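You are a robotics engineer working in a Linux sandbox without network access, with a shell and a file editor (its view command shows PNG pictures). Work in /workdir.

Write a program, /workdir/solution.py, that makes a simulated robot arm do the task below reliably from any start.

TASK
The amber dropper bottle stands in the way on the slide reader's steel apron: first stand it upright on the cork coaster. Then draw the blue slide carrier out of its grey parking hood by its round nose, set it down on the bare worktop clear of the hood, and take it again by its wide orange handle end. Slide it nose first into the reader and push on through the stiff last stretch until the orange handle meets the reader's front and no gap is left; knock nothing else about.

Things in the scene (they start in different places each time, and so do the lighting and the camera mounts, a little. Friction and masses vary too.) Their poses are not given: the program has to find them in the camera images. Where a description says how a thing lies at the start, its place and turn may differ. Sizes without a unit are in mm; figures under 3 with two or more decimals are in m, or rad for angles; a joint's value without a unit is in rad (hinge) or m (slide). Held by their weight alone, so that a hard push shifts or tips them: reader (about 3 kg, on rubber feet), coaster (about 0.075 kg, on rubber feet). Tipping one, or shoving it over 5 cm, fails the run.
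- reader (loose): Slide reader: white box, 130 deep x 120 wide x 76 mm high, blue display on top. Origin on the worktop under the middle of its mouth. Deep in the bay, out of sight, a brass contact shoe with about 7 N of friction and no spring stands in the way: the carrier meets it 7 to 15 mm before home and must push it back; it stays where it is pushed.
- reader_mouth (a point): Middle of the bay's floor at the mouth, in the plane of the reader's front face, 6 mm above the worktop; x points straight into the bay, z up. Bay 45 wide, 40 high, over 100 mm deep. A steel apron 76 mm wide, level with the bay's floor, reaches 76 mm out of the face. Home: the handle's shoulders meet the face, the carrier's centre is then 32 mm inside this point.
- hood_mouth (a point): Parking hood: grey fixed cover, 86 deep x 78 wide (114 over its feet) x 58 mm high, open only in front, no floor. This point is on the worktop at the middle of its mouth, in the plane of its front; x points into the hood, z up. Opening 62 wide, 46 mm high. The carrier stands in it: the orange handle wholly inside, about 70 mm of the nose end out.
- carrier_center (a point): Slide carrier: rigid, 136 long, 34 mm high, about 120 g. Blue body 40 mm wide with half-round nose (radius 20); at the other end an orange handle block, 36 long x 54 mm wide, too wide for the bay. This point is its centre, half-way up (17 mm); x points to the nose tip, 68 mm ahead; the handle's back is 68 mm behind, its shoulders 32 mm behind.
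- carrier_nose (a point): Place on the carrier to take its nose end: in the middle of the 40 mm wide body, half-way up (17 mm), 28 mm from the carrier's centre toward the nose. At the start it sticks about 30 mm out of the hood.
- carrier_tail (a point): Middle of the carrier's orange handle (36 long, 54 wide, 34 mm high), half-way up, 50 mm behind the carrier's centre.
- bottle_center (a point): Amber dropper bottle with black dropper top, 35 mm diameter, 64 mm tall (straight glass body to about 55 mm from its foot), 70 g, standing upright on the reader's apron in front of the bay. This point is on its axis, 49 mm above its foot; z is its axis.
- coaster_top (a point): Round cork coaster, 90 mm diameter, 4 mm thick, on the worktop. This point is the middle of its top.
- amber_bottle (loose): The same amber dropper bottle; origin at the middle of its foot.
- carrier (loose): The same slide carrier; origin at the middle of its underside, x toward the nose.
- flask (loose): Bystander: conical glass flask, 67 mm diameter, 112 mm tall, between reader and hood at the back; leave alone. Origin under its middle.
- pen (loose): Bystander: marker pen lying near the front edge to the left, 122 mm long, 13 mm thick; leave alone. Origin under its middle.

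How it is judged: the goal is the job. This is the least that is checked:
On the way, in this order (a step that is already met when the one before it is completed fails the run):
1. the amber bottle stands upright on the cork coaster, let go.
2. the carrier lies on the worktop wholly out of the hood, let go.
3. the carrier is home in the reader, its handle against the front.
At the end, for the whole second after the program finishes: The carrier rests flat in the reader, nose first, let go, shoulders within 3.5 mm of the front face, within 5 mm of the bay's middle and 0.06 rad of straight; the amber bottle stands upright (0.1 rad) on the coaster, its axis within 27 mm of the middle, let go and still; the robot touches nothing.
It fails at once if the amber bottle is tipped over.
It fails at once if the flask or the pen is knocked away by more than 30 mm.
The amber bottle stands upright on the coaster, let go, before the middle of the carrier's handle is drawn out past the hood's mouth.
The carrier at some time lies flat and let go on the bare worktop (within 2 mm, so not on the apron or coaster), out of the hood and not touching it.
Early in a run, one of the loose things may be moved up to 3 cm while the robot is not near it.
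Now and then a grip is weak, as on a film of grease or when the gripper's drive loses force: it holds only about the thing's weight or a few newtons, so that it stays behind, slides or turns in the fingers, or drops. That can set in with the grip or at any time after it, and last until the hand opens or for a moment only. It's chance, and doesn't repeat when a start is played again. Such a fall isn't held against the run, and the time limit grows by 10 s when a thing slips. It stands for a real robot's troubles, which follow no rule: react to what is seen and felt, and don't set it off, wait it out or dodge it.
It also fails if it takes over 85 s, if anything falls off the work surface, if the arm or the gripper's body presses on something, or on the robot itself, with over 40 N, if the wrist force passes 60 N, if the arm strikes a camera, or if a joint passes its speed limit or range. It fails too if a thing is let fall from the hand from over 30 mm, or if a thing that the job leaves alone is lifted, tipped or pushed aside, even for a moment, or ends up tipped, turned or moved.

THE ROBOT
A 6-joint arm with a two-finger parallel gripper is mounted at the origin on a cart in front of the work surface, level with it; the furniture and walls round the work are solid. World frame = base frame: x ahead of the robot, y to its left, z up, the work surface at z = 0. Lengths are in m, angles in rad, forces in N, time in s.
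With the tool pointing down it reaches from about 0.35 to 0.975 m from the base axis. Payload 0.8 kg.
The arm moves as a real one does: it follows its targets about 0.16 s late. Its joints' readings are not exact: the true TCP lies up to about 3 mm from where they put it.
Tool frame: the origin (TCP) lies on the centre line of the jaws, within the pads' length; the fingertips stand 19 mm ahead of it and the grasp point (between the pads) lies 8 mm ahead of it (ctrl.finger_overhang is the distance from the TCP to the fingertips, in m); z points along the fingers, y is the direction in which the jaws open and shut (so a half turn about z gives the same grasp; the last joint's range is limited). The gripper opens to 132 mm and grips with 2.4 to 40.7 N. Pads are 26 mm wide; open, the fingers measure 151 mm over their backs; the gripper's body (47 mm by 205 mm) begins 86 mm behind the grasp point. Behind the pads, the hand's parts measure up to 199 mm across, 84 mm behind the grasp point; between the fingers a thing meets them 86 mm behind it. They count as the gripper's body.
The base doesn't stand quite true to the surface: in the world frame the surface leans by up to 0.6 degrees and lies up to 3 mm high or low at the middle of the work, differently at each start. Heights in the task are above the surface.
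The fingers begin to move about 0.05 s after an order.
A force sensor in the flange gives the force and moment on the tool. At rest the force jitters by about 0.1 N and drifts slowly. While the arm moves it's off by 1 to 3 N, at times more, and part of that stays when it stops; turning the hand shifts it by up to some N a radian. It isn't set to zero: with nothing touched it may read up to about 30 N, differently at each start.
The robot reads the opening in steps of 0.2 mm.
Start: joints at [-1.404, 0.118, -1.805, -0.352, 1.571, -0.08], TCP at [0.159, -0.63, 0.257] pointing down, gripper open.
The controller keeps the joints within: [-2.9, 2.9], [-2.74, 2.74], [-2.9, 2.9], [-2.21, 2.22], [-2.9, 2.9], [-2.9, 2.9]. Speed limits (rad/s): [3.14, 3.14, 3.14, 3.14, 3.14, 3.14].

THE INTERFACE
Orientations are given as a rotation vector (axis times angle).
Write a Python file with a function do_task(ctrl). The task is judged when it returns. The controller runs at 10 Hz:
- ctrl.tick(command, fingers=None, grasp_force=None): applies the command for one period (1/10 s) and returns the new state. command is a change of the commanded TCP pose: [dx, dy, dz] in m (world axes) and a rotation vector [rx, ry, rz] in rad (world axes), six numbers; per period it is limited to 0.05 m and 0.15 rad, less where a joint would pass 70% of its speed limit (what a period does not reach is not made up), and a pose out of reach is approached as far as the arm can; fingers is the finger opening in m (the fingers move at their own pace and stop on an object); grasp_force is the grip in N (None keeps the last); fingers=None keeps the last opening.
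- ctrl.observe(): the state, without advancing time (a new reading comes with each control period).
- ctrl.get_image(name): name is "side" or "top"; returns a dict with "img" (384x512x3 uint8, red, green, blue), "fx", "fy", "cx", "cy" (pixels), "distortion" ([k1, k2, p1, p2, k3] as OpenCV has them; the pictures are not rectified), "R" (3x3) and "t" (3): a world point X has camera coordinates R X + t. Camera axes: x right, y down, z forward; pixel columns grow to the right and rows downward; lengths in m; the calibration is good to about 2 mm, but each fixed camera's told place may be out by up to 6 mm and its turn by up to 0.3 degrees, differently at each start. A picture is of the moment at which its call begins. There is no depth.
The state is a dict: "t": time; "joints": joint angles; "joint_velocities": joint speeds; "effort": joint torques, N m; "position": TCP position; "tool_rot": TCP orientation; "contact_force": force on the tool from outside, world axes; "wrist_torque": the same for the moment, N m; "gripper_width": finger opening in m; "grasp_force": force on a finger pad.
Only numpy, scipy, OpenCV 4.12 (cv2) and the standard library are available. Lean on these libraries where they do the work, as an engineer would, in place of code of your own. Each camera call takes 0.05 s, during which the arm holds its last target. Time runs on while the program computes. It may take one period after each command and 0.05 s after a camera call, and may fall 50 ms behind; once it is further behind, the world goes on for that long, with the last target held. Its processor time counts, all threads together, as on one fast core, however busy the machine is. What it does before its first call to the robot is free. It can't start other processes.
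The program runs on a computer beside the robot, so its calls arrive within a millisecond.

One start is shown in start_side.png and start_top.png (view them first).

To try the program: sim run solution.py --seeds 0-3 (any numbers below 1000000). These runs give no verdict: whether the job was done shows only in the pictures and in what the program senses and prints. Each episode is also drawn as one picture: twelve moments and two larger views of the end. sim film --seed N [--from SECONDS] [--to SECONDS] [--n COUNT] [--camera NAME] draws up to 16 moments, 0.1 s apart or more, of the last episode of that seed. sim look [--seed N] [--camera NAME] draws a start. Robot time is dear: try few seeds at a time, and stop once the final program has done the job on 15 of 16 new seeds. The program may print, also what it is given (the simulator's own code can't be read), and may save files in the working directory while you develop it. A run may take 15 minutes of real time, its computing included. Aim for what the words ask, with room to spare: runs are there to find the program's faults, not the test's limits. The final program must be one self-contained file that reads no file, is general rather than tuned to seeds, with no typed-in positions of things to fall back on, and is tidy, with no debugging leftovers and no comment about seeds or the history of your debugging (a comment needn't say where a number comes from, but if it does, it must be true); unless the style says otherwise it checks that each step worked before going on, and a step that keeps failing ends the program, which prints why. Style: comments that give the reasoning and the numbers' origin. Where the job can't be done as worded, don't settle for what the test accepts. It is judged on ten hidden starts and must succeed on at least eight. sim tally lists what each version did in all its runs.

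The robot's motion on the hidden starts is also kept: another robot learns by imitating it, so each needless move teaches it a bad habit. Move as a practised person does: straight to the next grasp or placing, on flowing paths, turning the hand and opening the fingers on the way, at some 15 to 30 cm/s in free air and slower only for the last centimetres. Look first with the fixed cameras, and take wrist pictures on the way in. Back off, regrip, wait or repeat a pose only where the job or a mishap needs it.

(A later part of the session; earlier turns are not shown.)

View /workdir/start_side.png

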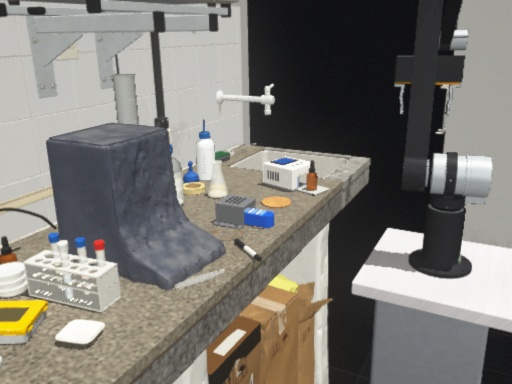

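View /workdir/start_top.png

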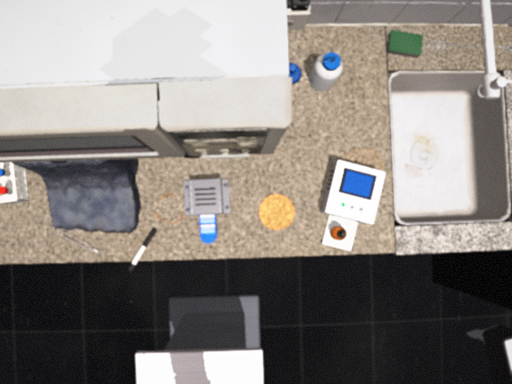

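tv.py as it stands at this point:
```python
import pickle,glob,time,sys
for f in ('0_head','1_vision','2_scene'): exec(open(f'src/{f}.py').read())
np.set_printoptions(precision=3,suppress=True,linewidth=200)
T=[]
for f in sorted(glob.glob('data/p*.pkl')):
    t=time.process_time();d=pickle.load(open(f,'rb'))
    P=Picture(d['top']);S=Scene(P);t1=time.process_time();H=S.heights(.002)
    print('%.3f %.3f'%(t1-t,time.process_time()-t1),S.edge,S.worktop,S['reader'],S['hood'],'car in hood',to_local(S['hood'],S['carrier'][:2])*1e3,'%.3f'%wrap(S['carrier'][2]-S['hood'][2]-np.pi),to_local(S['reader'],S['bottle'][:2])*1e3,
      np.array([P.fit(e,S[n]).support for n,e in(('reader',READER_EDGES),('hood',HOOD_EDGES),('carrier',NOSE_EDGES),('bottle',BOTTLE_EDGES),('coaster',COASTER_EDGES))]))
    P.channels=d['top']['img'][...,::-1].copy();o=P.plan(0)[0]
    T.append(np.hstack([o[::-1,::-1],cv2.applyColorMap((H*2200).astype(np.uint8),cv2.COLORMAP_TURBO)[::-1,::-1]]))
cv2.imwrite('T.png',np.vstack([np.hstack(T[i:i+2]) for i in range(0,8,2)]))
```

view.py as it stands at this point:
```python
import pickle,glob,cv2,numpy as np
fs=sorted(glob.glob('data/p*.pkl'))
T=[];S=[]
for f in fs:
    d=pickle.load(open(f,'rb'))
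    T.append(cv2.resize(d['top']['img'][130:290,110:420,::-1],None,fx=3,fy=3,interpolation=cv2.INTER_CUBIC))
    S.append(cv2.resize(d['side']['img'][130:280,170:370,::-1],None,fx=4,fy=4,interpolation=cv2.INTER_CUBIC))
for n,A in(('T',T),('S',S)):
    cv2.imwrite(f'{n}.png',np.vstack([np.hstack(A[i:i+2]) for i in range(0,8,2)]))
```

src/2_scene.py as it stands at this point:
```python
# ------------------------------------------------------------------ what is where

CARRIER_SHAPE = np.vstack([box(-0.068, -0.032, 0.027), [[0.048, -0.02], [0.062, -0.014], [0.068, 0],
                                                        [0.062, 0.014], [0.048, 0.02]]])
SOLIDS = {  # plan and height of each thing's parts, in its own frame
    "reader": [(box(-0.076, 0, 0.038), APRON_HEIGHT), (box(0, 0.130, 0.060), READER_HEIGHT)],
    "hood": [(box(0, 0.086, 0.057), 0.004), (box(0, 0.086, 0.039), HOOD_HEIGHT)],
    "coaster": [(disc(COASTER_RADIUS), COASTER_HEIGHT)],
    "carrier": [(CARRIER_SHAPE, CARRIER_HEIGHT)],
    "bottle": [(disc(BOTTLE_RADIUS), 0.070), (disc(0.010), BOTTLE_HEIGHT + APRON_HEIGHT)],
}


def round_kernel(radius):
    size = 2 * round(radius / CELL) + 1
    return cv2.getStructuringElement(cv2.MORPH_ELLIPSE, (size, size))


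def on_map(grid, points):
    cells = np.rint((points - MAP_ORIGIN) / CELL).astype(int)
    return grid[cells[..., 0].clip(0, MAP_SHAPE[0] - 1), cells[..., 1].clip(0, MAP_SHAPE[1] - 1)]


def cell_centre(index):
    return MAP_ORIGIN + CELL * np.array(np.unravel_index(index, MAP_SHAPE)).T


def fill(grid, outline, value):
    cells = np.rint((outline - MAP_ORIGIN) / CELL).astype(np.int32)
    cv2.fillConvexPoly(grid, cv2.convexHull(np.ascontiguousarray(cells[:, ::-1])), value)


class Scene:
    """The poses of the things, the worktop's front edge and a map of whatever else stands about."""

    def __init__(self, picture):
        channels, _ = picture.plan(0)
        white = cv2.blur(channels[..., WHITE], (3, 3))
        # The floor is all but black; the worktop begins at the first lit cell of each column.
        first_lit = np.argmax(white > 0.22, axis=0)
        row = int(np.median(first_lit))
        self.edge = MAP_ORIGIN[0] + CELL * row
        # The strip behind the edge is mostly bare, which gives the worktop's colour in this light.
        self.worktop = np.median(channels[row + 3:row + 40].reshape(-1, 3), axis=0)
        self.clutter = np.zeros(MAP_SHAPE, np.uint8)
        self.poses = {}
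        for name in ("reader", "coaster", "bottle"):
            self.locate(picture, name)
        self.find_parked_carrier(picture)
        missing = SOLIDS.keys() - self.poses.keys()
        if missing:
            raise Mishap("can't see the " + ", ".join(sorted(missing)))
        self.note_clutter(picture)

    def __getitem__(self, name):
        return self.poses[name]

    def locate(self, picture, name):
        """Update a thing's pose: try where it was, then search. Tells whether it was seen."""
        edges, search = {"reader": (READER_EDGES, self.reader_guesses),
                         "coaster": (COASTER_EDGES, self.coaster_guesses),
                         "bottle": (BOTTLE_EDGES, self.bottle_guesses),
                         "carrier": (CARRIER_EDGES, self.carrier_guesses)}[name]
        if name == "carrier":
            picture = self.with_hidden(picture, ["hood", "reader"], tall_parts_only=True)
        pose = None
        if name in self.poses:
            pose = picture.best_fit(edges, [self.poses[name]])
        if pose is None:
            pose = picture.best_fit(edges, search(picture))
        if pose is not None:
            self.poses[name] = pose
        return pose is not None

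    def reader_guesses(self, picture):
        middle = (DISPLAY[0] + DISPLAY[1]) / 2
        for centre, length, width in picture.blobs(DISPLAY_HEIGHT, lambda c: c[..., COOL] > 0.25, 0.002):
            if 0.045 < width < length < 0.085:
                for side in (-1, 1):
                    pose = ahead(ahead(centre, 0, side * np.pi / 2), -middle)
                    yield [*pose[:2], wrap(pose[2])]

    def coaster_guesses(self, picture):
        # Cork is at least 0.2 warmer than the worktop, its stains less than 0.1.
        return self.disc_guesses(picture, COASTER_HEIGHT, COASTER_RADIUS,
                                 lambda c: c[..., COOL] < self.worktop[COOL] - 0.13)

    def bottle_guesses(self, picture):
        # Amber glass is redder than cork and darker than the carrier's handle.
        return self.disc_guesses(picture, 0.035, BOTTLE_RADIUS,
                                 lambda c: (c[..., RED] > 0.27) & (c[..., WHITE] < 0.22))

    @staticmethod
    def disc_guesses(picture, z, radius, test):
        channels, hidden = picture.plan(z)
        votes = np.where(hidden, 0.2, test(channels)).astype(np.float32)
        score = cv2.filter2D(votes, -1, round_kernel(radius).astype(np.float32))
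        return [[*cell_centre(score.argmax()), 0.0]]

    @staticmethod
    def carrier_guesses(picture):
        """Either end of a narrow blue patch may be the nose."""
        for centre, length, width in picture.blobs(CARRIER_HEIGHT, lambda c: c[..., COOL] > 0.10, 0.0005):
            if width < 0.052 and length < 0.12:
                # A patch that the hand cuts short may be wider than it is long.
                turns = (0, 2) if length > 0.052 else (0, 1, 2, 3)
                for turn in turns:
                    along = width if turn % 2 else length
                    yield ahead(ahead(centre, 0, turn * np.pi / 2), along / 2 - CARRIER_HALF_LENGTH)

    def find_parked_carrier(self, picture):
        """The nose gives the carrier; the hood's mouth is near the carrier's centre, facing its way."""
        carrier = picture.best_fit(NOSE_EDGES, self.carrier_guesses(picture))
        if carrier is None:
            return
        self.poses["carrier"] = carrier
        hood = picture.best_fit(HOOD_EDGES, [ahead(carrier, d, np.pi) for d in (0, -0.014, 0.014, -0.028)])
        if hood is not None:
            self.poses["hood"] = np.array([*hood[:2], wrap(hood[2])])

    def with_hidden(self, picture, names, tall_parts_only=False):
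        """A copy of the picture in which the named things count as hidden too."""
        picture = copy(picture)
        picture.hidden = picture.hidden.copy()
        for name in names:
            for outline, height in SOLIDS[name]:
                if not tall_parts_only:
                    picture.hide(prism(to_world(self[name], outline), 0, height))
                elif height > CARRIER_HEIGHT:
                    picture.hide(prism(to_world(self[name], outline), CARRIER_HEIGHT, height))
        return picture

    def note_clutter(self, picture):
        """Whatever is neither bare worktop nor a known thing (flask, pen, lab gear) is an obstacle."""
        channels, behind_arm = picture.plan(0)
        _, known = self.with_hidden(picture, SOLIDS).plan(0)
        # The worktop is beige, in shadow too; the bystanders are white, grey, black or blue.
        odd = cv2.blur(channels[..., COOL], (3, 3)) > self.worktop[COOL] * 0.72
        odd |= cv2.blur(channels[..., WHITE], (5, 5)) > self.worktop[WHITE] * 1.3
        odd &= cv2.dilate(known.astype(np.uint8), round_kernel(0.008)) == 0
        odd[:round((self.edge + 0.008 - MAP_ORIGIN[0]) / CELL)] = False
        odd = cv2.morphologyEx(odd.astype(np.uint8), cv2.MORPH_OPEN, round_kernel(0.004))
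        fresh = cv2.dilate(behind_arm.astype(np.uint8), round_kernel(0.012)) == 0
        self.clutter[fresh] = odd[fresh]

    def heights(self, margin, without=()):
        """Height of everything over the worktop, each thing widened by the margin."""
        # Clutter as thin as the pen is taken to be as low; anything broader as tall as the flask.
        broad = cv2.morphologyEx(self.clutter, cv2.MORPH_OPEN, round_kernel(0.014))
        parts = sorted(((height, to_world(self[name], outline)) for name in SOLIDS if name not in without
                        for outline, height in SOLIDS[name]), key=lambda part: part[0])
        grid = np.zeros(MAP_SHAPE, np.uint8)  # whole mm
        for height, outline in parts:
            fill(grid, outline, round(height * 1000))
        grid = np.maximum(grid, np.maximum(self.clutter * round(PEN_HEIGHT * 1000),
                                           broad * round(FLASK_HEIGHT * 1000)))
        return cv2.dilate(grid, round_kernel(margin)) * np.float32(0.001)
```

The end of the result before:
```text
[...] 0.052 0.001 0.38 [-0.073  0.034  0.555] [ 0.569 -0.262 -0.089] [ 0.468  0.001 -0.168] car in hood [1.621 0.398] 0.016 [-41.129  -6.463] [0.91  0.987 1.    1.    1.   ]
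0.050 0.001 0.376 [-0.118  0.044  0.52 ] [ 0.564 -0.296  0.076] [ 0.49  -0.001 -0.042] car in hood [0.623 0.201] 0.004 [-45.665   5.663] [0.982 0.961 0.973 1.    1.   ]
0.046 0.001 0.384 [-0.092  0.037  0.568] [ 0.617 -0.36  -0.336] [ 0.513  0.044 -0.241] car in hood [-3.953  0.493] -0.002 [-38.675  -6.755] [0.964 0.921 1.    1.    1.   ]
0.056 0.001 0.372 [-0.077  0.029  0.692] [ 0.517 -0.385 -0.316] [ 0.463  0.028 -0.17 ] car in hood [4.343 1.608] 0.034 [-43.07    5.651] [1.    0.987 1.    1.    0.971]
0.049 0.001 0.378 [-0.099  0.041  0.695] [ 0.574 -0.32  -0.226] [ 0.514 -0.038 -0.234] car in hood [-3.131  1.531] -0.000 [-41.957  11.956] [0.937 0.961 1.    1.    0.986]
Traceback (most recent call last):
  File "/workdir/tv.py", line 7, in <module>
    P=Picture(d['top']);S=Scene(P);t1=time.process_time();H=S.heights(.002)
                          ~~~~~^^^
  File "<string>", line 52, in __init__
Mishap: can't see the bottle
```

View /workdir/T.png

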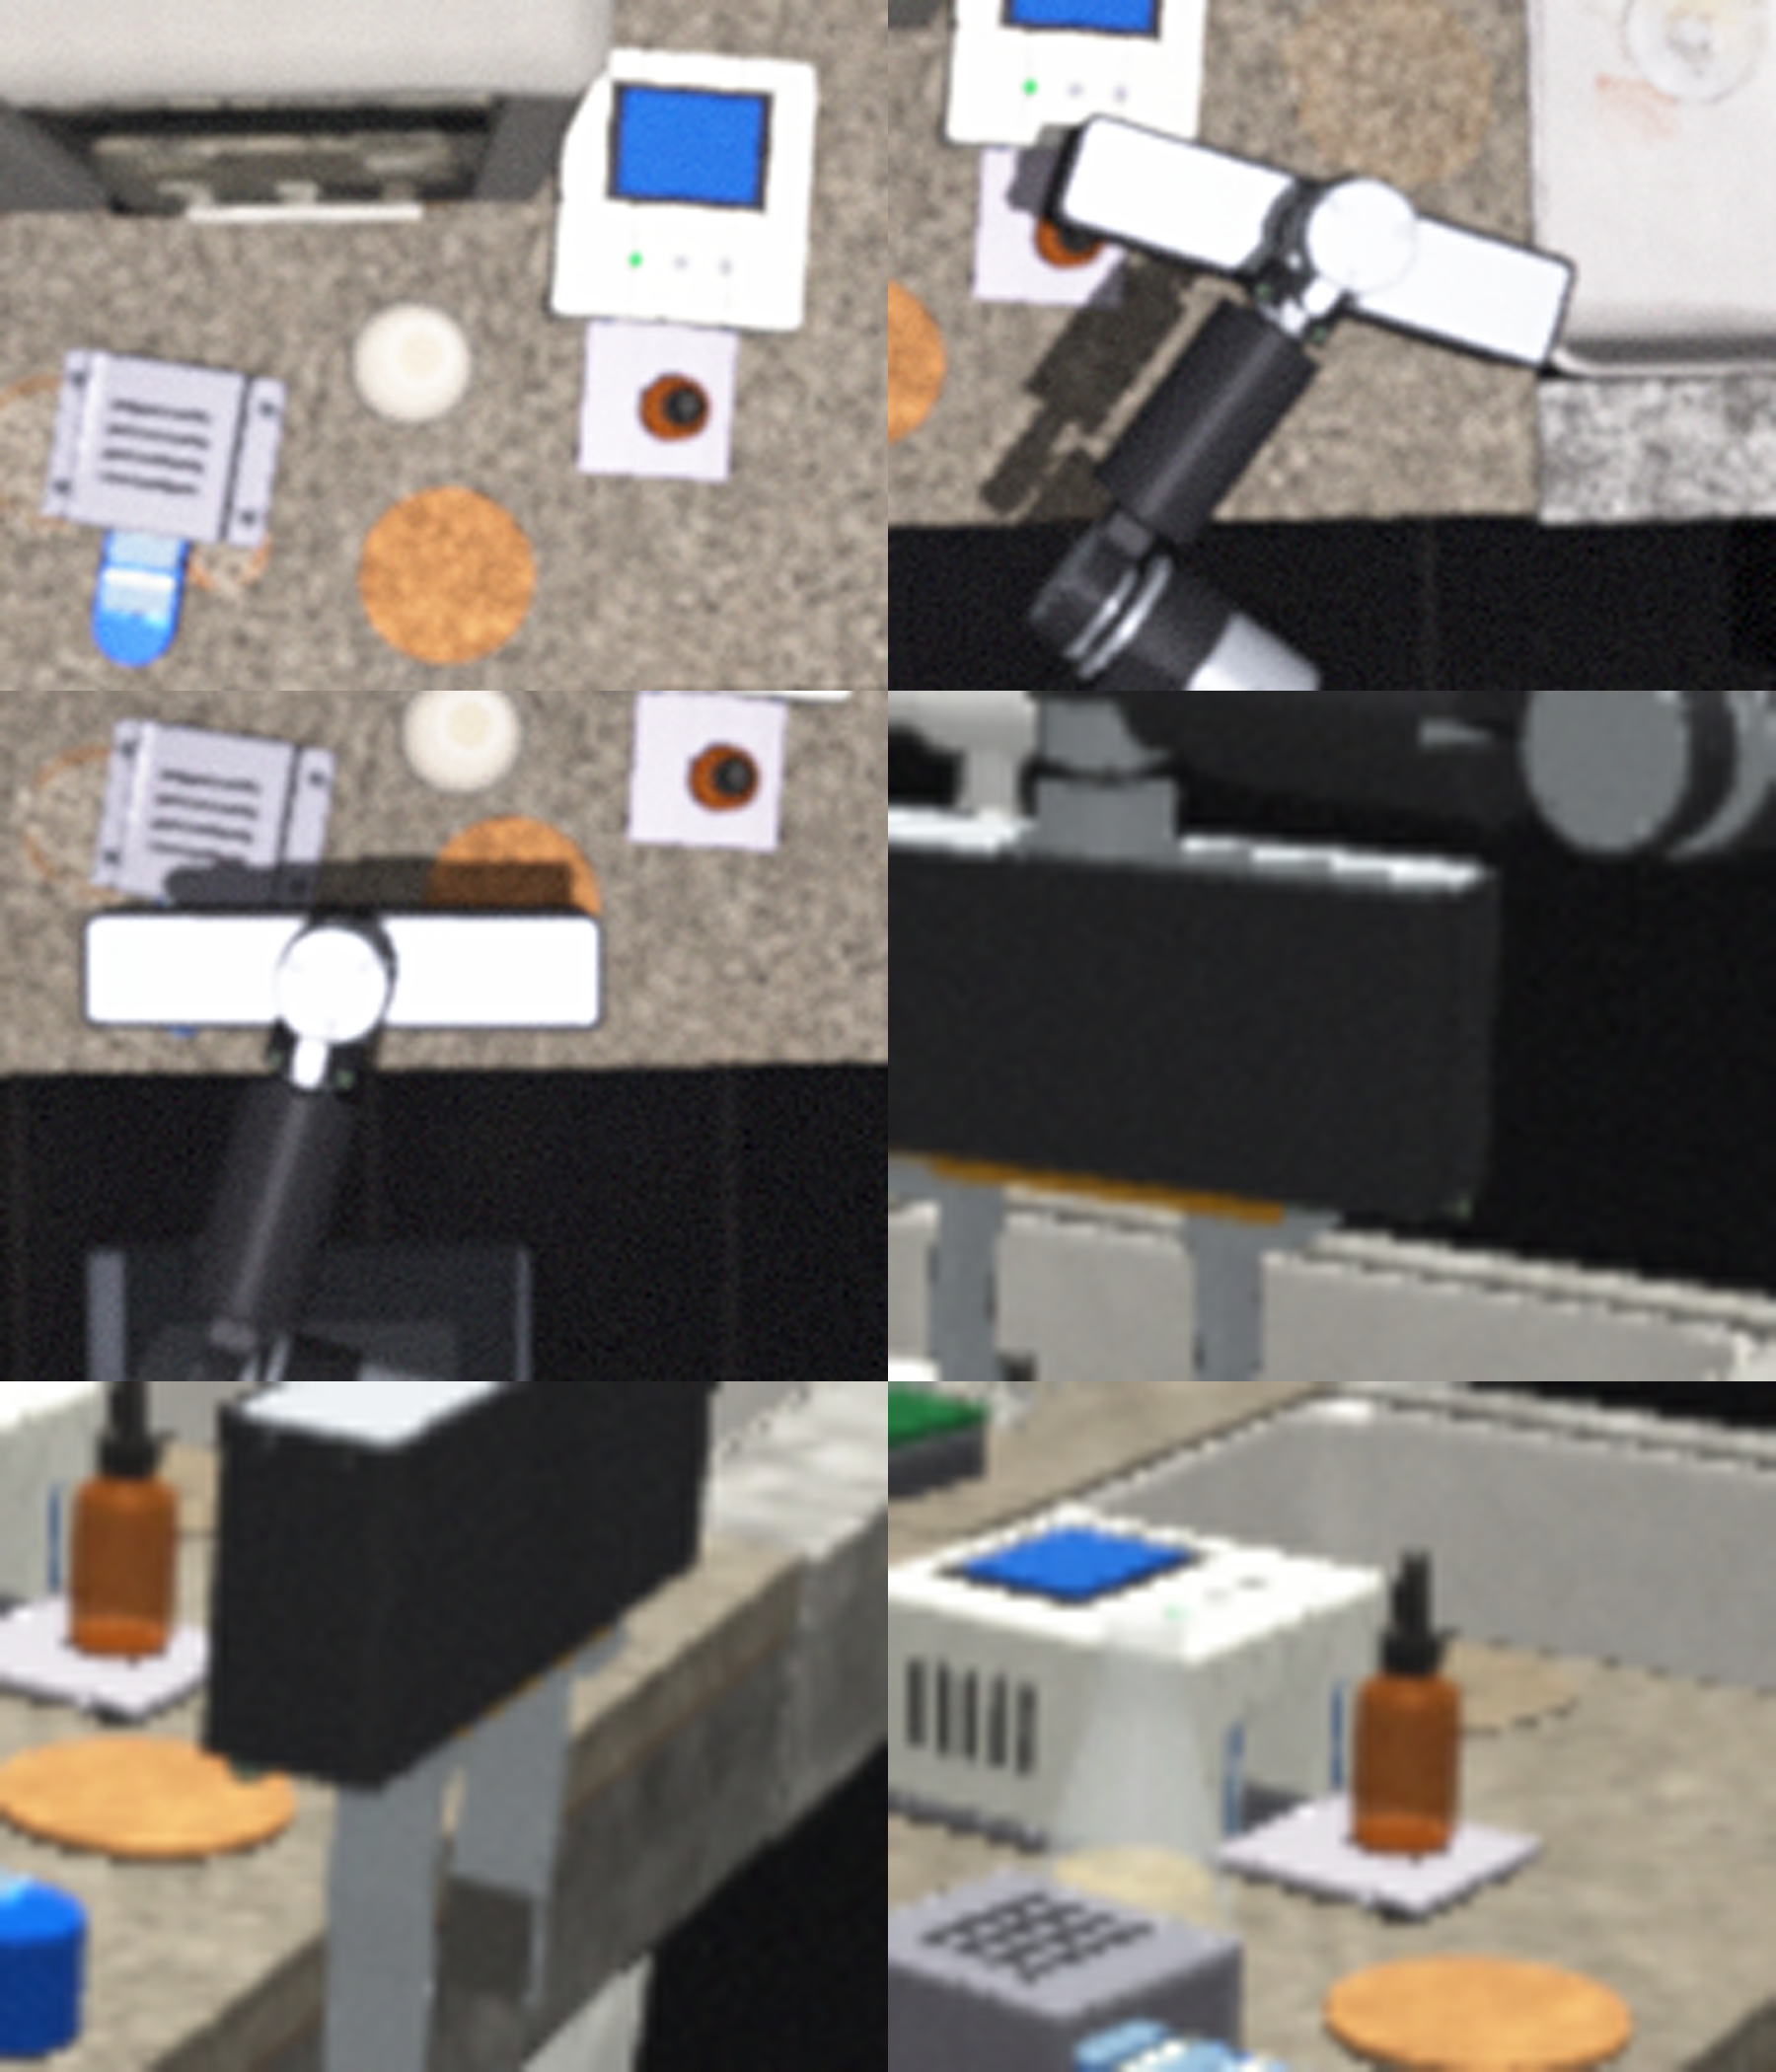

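```bash
cd /workdir; cat > c.py <<'E'
import pickle,glob
for f in ('0_head','1_vision','2_scene'): exec(open(f'src/{f}.py').read())
np.set_printoptions(precision=2,suppress=True,linewidth=200)
for f in sorted(glob.glob('data/p*.pkl')):
    d=pickle.load(open(f,'rb'))
    for n,sl in(('top',np.s_[150:260,270:390]),('side',np.s_[150:200,270:330])):
        P=Picture(d[n]);c=P.channels[sl].reshape(-1,3);o=np.argsort(-c[:,1]);print(n,c[o[5]],c[o[40]],c[o[80]],c[o[300]],end=' ')
    P=Picture(d['top']);S=Scene.__new__(Scene);g=S.bottle_guesses(P);print(np.array(g),P.fit(BOTTLE_EDGES,g[0]))
E
python3 c.py
```

```text
top [-0.67  0.31  0.11] [-0.56  0.28  0.17] [-0.36  0.21  0.23] [-0.35  0.14  0.4 ] side [-0.62  0.29  0.1 ] [-0.51  0.27  0.13] [-0.53  0.26  0.12] [-0.08  0.03  0.5 ] [[ 0.44 -0.29  0.  ]] Fit(pose=array([ 0.45, -0.29, -0.  ]), support=np.float64(1.0), seen=np.float64(1.0))
top [-0.61  0.31  0.13] [-0.44  0.27  0.18] [-0.28  0.18  0.22] [-0.19  0.11  0.53] side [-0.61  0.31  0.13] [-0.53  0.26  0.13] [-0.53  0.25  0.11] [-0.11  0.04  0.52] [[ 0.52 -0.27  0.  ]] Fit(pose=array([ 0.53, -0.26,  0.  ]), support=np.float64(1.0), seen=np.float64(1.0))
top [-0.62  0.32  0.13] [-0.62  0.29  0.15] [-0.33  0.2   0.27] [-0.18  0.08  0.51] side [-0.62  0.3   0.1 ] [-0.59  0.28  0.11] [-0.51  0.25  0.2 ] [-0.12  0.04  0.56] [[ 0.51 -0.29  0.  ]] Fit(pose=array([ 0.52, -0.29,  0.  ]), support=np.float64(1.0), seen=np.float64(1.0))
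top [-0.69  0.33  0.09] [-0.55  0.3   0.13] [-0.32  0.22  0.13] [-0.35  0.14  0.42] side [-0.69  0.31  0.09] [-0.64  0.28  0.13] [-0.61  0.27  0.14] [-0.17  0.07  0.49] [[ 0.57 -0.35  0.  ]] Fit(pose=array([ 0.58, -0.35, -0.  ]), support=np.float64(1.0), seen=np.float64(1.0))
top [-0.65  0.31  0.13] [-0.67  0.29  0.14] [-0.32  0.22  0.25] [-0.08  0.04  0.61] side [-0.53  0.28  0.15] [-0.51  0.24  0.15] [-0.45  0.23  0.14] [-0.1   0.03  0.5 ] [[ 0.47 -0.37  0.  ]] Fit(pose=array([ 0.48, -0.37, -0.  ]), support=np.float64(1.0), seen=np.float64(1.0))
top [-0.6   0.32  0.12] [-0.5   0.29  0.16] [-0.3  0.2  0.2] [-0.16  0.07  0.64] side [-0.69  0.32  0.08] [-0.6   0.28  0.1 ] [-0.5   0.26  0.1 ] [-0.33  0.06  0.48] [[ 0.53 -0.3   0.  ]] Fit(pose=array([ 0.54, -0.3 , -0.  ]), support=np.float64(1.0), seen=np.float64(1.0))
top [-0.42  0.24  0.32] [-0.29  0.19  0.36] [-0.17  0.13  0.48] [-0.12  0.05  0.64] side [-0.64  0.3   0.11] [-0.57  0.28  0.12] [-0.5   0.27  0.18] [-0.07  0.03  0.52] [[0.32 0.29 0.  ]] Fit(pose=array([ 0.32,  0.3 , -0.  ]), support=np.float64(0.2962962962962963), seen=np.float64(1.0))
top [-0.67  0.33  0.11] [-0.64  0.3   0.13] [-0.27  0.19  0.36] [-0.01  0.06  0.12] side [-0.5   0.25  0.16] [-0.35  0.18  0.17] [-0.28  0.15  0.33] [-0.08  0.02  0.49] [[ 0.45 -0.32  0.  ]] Fit(pose=array([ 0.45, -0.32, -0.  ]), support=np.float64(1.0), seen=np.float64(1.0))
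```

```bash
cd /workdir; python3 - <<'E'
p='src/2_scene.py';s=open(p).read()
a=s.index("    def coaster_guesses");b=s.index("    @staticmethod\n    def carrier_guesses")
s=s[:a]+'''    def coaster_guesses(self, picture):
        channels, hidden = picture.plan(COASTER_HEIGHT)
        return self.spots(-np.minimum(channels[..., COOL], self.worktop[COOL]), hidden, COASTER_RADIUS)

    def bottle_guesses(self, picture):
        channels, hidden = picture.plan(0.035)  # half-way up the glass
        return self.spots(np.maximum(channels[..., RED], self.worktop[RED]), hidden, BOTTLE_RADIUS)

    @staticmethod
    def spots(signal, hidden, radius):
        """The three places where a patch of this size stands out most: glare defeats fixed thresholds."""
        visible = (~hidden).astype(np.float32)
        inner, outer = (cv2.blur(signal * visible, (size, size)) / (cv2.blur(visible, (size, size)) + 0.05)
                        for size in (int(1.6 * radius / CELL) | 1, int(3 * radius / CELL) | 1))
        contrast = inner - outer
        for _ in range(3):
            place = cell_centre(contrast.argmax())
            yield [*place, 0.0]
            fill(contrast, place + disc(radius), -1)

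'''+s[b:]
s=s.replace("c[..., COOL] > 0.25, 0.002","c[..., COOL] > 0.18, 0.002")
open(p,'w').write(s)
E
mkdir -p looks; for i in $(seq 100 139); do f=$(sim look --seed $i --camera top | awk '{print $2}'); mv $f looks/$i.png; done
python3 - <<'E'
import re
s=open('/workdir/tv.py').read()
s=s.replace("for f in sorted(glob.glob('data/p*.pkl')):\n    t=time.process_time();d=pickle.load(open(f,'rb'))\n    P=Picture(d['top']);S=Scene(P);",
"""D=[pickle.load(open(f,'rb')) for f in sorted(glob.glob('data/p*.pkl'))]
D+=[{'top':dict(D[3]['top'],img=cv2.imread(f)[...,::-1])} for f in sorted(glob.glob('looks/*'))]
pickle.dump(D,open('data/all.pkl','wb'))
for d in D:
    t=time.process_time()
    P=Picture(d['top'])
    try:S=Scene(P)
    except Mishap as e: print(e);continue
    """)
s=s[:s.index("cv2.imwrite")]+"""T+=[T[0]*0]*48
for n,k in(('T',0),('S',24)):cv2.imwrite(n+'.png',cv2.resize(np.vstack([np.hstack(T[i:i+3]) for i in range(k,k+24,3)]),None,fx=.72,fy=.72,interpolation=cv2.INTER_AREA))
"""
open('/workdir/tv.py','w').write(s)
E
python3 tv.py
```

View /workdir/T.png

View /workdir/S.png

```text
0.044 0.001 0.382 [-0.079  0.031  0.569] [ 0.482 -0.295 -0.35 ] [0.481 0.015 0.108] car in hood [0.669 1.667] 0.008 [-34.457 -12.591] [0.973 0.921 0.946 1.    1.   ]
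0.042 0.001 0.38 [-0.073  0.034  0.555] [ 0.569 -0.262 -0.089] [ 0.468  0.001 -0.168] car in hood [1.621 0.398] 0.016 [-41.134  -6.46 ] [0.91  0.987 1.    1.    1.   ]
0.044 0.001 0.376 [-0.118  0.044  0.52 ] [ 0.564 -0.296  0.076] [ 0.49  -0.001 -0.042] car in hood [0.623 0.201] 0.004 [-45.657   5.671] [0.982 0.961 0.973 1.    1.   ]
0.044 0.001 0.384 [-0.092  0.037  0.568] [ 0.617 -0.36  -0.336] [ 0.513  0.044 -0.241] car in hood [-3.953  0.493] -0.002 [-38.673  -6.751] [0.964 0.921 1.    1.    1.   ]
0.051 0.002 0.372 [-0.077  0.029  0.692] [ 0.517 -0.385 -0.316] [ 0.463  0.028 -0.17 ] car in hood [4.343 1.608] 0.034 [-43.063   5.648] [1.    0.987 1.    1.    0.971]
0.046 0.001 0.378 [-0.099  0.041  0.695] [ 0.574 -0.32  -0.226] [ 0.514 -0.038 -0.234] car in hood [-3.131  1.531] -0.000 [-41.961  11.959] [0.937 0.961 1.    1.    0.986]
0.047 0.001 0.378 [-0.062  0.03   0.667] [ 0.544 -0.252 -0.178] [ 0.477  0.048 -0.08 ] car in hood [0.058 1.087] 0.037 [-52.163  11.475] [0.847 0.974 1.    1.    1.   ]
0.045 0.001 0.382 [-0.075  0.031  0.638] [ 0.497 -0.329 -0.253] [0.535 0.027 0.162] car in hood [2.849 0.499] -0.004 [-46.055  -3.061] [0.973 0.921 0.973 1.    1.   ]
0.045 0.001 0.36 [-0.096  0.041  0.586] [ 0.462 -0.36  -0.376] [ 0.497 -0.075  0.168] car in hood [ 0.323 -0.931] 0.019 [-39.518  -1.919] [0.703 0.987 1.    0.963 1.   ]
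0.047 0.001 0.354 [-0.078  0.036  0.606] [ 0.546 -0.382 -0.149] [ 0.488  0.049 -0.116] car in hood [4.436 0.483] 0.013 [-40.427 -15.194] [0.892 0.961 1.    0.889 1.   ]
can't see the coaster
0.046 0.001 0.352 [-0.063  0.023  0.669] [ 0.467 -0.345  0.003] [0.497 0.057 0.05 ] car in hood [1.046 0.657] 0.020 [-43.71   10.098] [0.991 0.947 1.    1.    0.971]
0.049 0.001 0.376 [-0.072  0.027  0.513] [ 0.549 -0.38  -0.311] [ 0.512 -0.005 -0.063] car in hood [-0.919  1.884] 0.004 [-39.98    7.264] [0.793 0.974 1.    0.852 1.   ]
0.045 0.001 0.384 [-0.073  0.027  0.638] [ 0.6   -0.301 -0.13 ] [ 0.466 -0.012  0.023] car in hood [0.176 0.402] 0.023 [-47.991  -7.327] [0.955 0.974 1.    1.    1.   ]
can't see the hood
0.051 0.001 0.364 [-0.073  0.031  0.66 ] [ 0.495 -0.326 -0.026] [0.513 0.029 0.234] car in hood [-3.826  1.887] -0.007 [-52.023  -9.585] [0.766 0.934 0.838 1.    0.914]
can't see the hood
0.046 0.001 0.348 [-0.069  0.027  0.594] [ 0.532 -0.334 -0.235] [ 0.467 -0.058 -0.045] car in hood [-1.226  0.897] 0.014 [-41.415  -5.939] [0.685 1.    1.    1.    1.   ]
0.047 0.001 0.346 [-0.089  0.03   0.527] [ 0.521 -0.305 -0.185] [0.466 0.012 0.038] car in hood [-4.922  0.113] 0.008 [-51.521   1.29 ] [0.883 0.974 1.    1.    1.   ]
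0.041 0.001 0.358 [-0.116  0.046  0.531] [ 0.615 -0.334 -0.266] [ 0.462 -0.062 -0.063] car in hood [-1.364  2.137] 0.017 [-44.759  -5.102] [0.829 0.947 1.    1.    1.   ]
0.044 0.001 0.352 [-0.09  0.04  0.57] [ 0.587 -0.378 -0.352] [ 0.502 -0.046 -0.138] car in hood [-1.744  0.853] 0.027 [-37.709  -0.152] [0.91  0.908 1.    1.    1.   ]
0.042 0.001 0.376 [-0.06   0.027  0.637] [ 0.608 -0.323 -0.146] [ 0.518  0.042 -0.217] car in hood [-4.729  0.753] 0.005 [-44.059  -9.905] [0.865 0.947 1.    1.    1.   ]
0.045 0.001 0.366 [-0.081  0.034  0.697] [ 0.542 -0.389 -0.079] [ 0.504  0.004 -0.035] car in hood [2.812 0.266] 0.006 [-41.386  -8.872] [0.982 0.947 1.    0.963 0.986]
0.044 0.001 0.356 [-0.061  0.025  0.683] [ 0.471 -0.279 -0.013] [ 0.466 -0.008 -0.077] car in hood [-4.299  0.95 ] 0.015 [-43.597  -9.893] [0.892 0.974 1.    1.    1.   ]
0.044 0.001 0.346 [-0.086  0.034  0.648] [ 0.586 -0.278  0.013] [ 0.525  0.077 -0.034] car in hood [-4.502  0.645] -0.005 [-34.986  10.158] [0.667 0.961 0.973 1.    0.943]
0.040 0.001 0.37 [-0.073  0.027  0.517] [ 0.507 -0.395 -0.389] [ 0.489 -0.011  0.168] car in hood [-1.27   2.259] 0.046 [-49.424   7.521] [0.946 0.961 0.892 0.926 0.986]
0.050 0.001 0.356 [-0.073  0.033  0.617] [ 0.537 -0.369 -0.303] [ 0.467 -0.004  0.169] car in hood [-0.111  1.168] 0.023 [-36.537  -3.479] [0.964 0.987 1.    1.    1.   ]
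can't see the reader
0.043 0.001 0.38 [-0.062  0.024  0.693] [ 0.59  -0.331 -0.087] [ 0.491  0.    -0.082] car in hood [3.909 0.595] 0.005 [-45.003  -8.354] [0.748 0.987 0.973 1.    0.986]
0.047 0.001 0.364 [-0.058  0.023  0.576] [ 0.485 -0.305 -0.37 ] [ 0.472  0.037 -0.109] car in hood [-2.624  0.157] 0.006 [-34.361  10.323] [0.982 0.908 1.    1.    1.   ]
0.039 0.001 0.382 [-0.079  0.031  0.572] [ 0.549 -0.375 -0.272] [ 0.474  0.035 -0.219] car in hood [2.316 1.121] 0.020 [-46.474  -0.414] [0.676 0.987 1.    0.815 1.   ]
0.039 0.001 0.378 [-0.091  0.038  0.56 ] [ 0.507 -0.293 -0.33 ] [ 0.516  0.038 -0.161] car in hood [2.625 1.28 ] 0.008 [-34.661  -9.221] [0.91  0.921 0.973 0.852 1.   ]
0.042 0.001 0.346 [-0.086  0.035  0.546] [ 0.579 -0.392 -0.024] [ 0.455 -0.006  0.02 ] car in hood [-1.397  1.376] 0.021 [-31.997  -7.743] [0.802 0.974 1.    0.889 1.   ]
0.041 0.001 0.376 [-0.107  0.042  0.592] [ 0.627 -0.315 -0.318] [ 0.496 -0.051  0.135] car in hood [-2.491 -0.403] 0.014 [-47.968   6.445] [0.901 0.921 1.    1.    0.971]
0.041 0.001 0.38 [-0.085  0.033  0.57 ] [ 0.524 -0.24  -0.078] [ 0.479  0.083 -0.129] car in hood [-0.767 -0.411] 0.012 [-48.883  -2.04 ] [0.856 0.934 0.973 1.    1.   ]
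0.048 0.001 0.376 [-0.058  0.021  0.554] [ 0.55  -0.295  0.028] [ 0.514 -0.038  0.13 ] car in hood [-2.945 -0.169] -0.007 [-33.377  -2.61 ] [0.775 0.934 0.973 1.    1.   ]
0.039 0.001 0.388 [-0.066  0.026  0.593] [ 0.502 -0.351 -0.186] [0.537 0.037 0.162] car in hood [-2.006  0.342] 0.012 [-35.812   3.646] [0.937 0.947 1.    0.926 1.   ]
0.043 0.001 0.346 [-0.087  0.04   0.539] [ 0.534 -0.414 -0.022] [ 0.445 -0.034 -0.123] car in hood [ 1.615 -0.193] 0.020 [-52.391   0.912] [0.802 0.987 0.946 0.889 0.986]
0.047 0.002 0.392 [-0.052  0.018  0.713] [ 0.578 -0.316 -0.186] [ 0.513 -0.053 -0.004] car in hood [ 2.036 -0.933] 0.012 [-37.079  -9.118] [0.811 0.947 1.    1.    1.   ]
0.042 0.001 0.376 [-0.086  0.036  0.584] [ 0.571 -0.362 -0.088] [0.478 0.005 0.016] car in hood [-2.516  0.451] 0.026 [-42.333  -0.001] [0.928 0.987 0.838 1.    1.   ]
0.044 0.001 0.372 [-0.1    0.043  0.382] [ 0.521 -0.308 -0.029] [0.562 0.062 0.157] car in hood [ 4.378 -0.187] 0.021 [-47.187  10.209] [0.946 0.763 0.919 1.    1.   ]
0.044 0.001 0.362 [-0.086  0.04   0.603] [ 0.462 -0.371 -0.107] [ 0.512 -0.061  0.173] car in hood [ 0.377 -0.178] 0.009 [-47.712   0.577] [0.937 0.974 1.    1.    1.   ]
0.046 0.001 0.35 [-0.11   0.046  0.57 ] [ 0.457 -0.381 -0.021] [ 0.453 -0.013  0.053] car in hood [-4.786  1.1  ] 0.007 [-53.527  -4.176] [0.82  0.974 1.    1.    1.   ]
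0.044 0.001 0.38 [-0.131  0.055  0.522] [ 0.555 -0.345  0.037] [ 0.518 -0.149 -0.048] car in hood [ 5.559 -0.758] -0.011 [-49.481   6.905] [0.955 0.895 1.    1.    1.   ]
0.047 0.001 0.358 [-0.07   0.029  0.668] [ 0.538 -0.316 -0.247] [ 0.506  0.01  -0.2  ] car in hood [-3.077  1.663] -0.001 [-48.031  -0.893] [0.973 0.961 1.    1.    0.986]
0.046 0.001 0.38 [-0.085  0.031  0.646] [ 0.502 -0.406 -0.089] [ 0.527 -0.139 -0.096] car in hood [-5.112 -1.187] 0.020 [-36.124   2.827] [0.892 0.974 1.    0.926 1.   ]
can't see the reader
0.043 0.001 0.35 [-0.073  0.032  0.576] [ 0.463 -0.387 -0.376] [ 0.511 -0.112 -0.195] car in hood [ 3.542 -0.075] -0.020 [-49.11   10.519] [0.982 0.776 1.    1.    1.   ]
```

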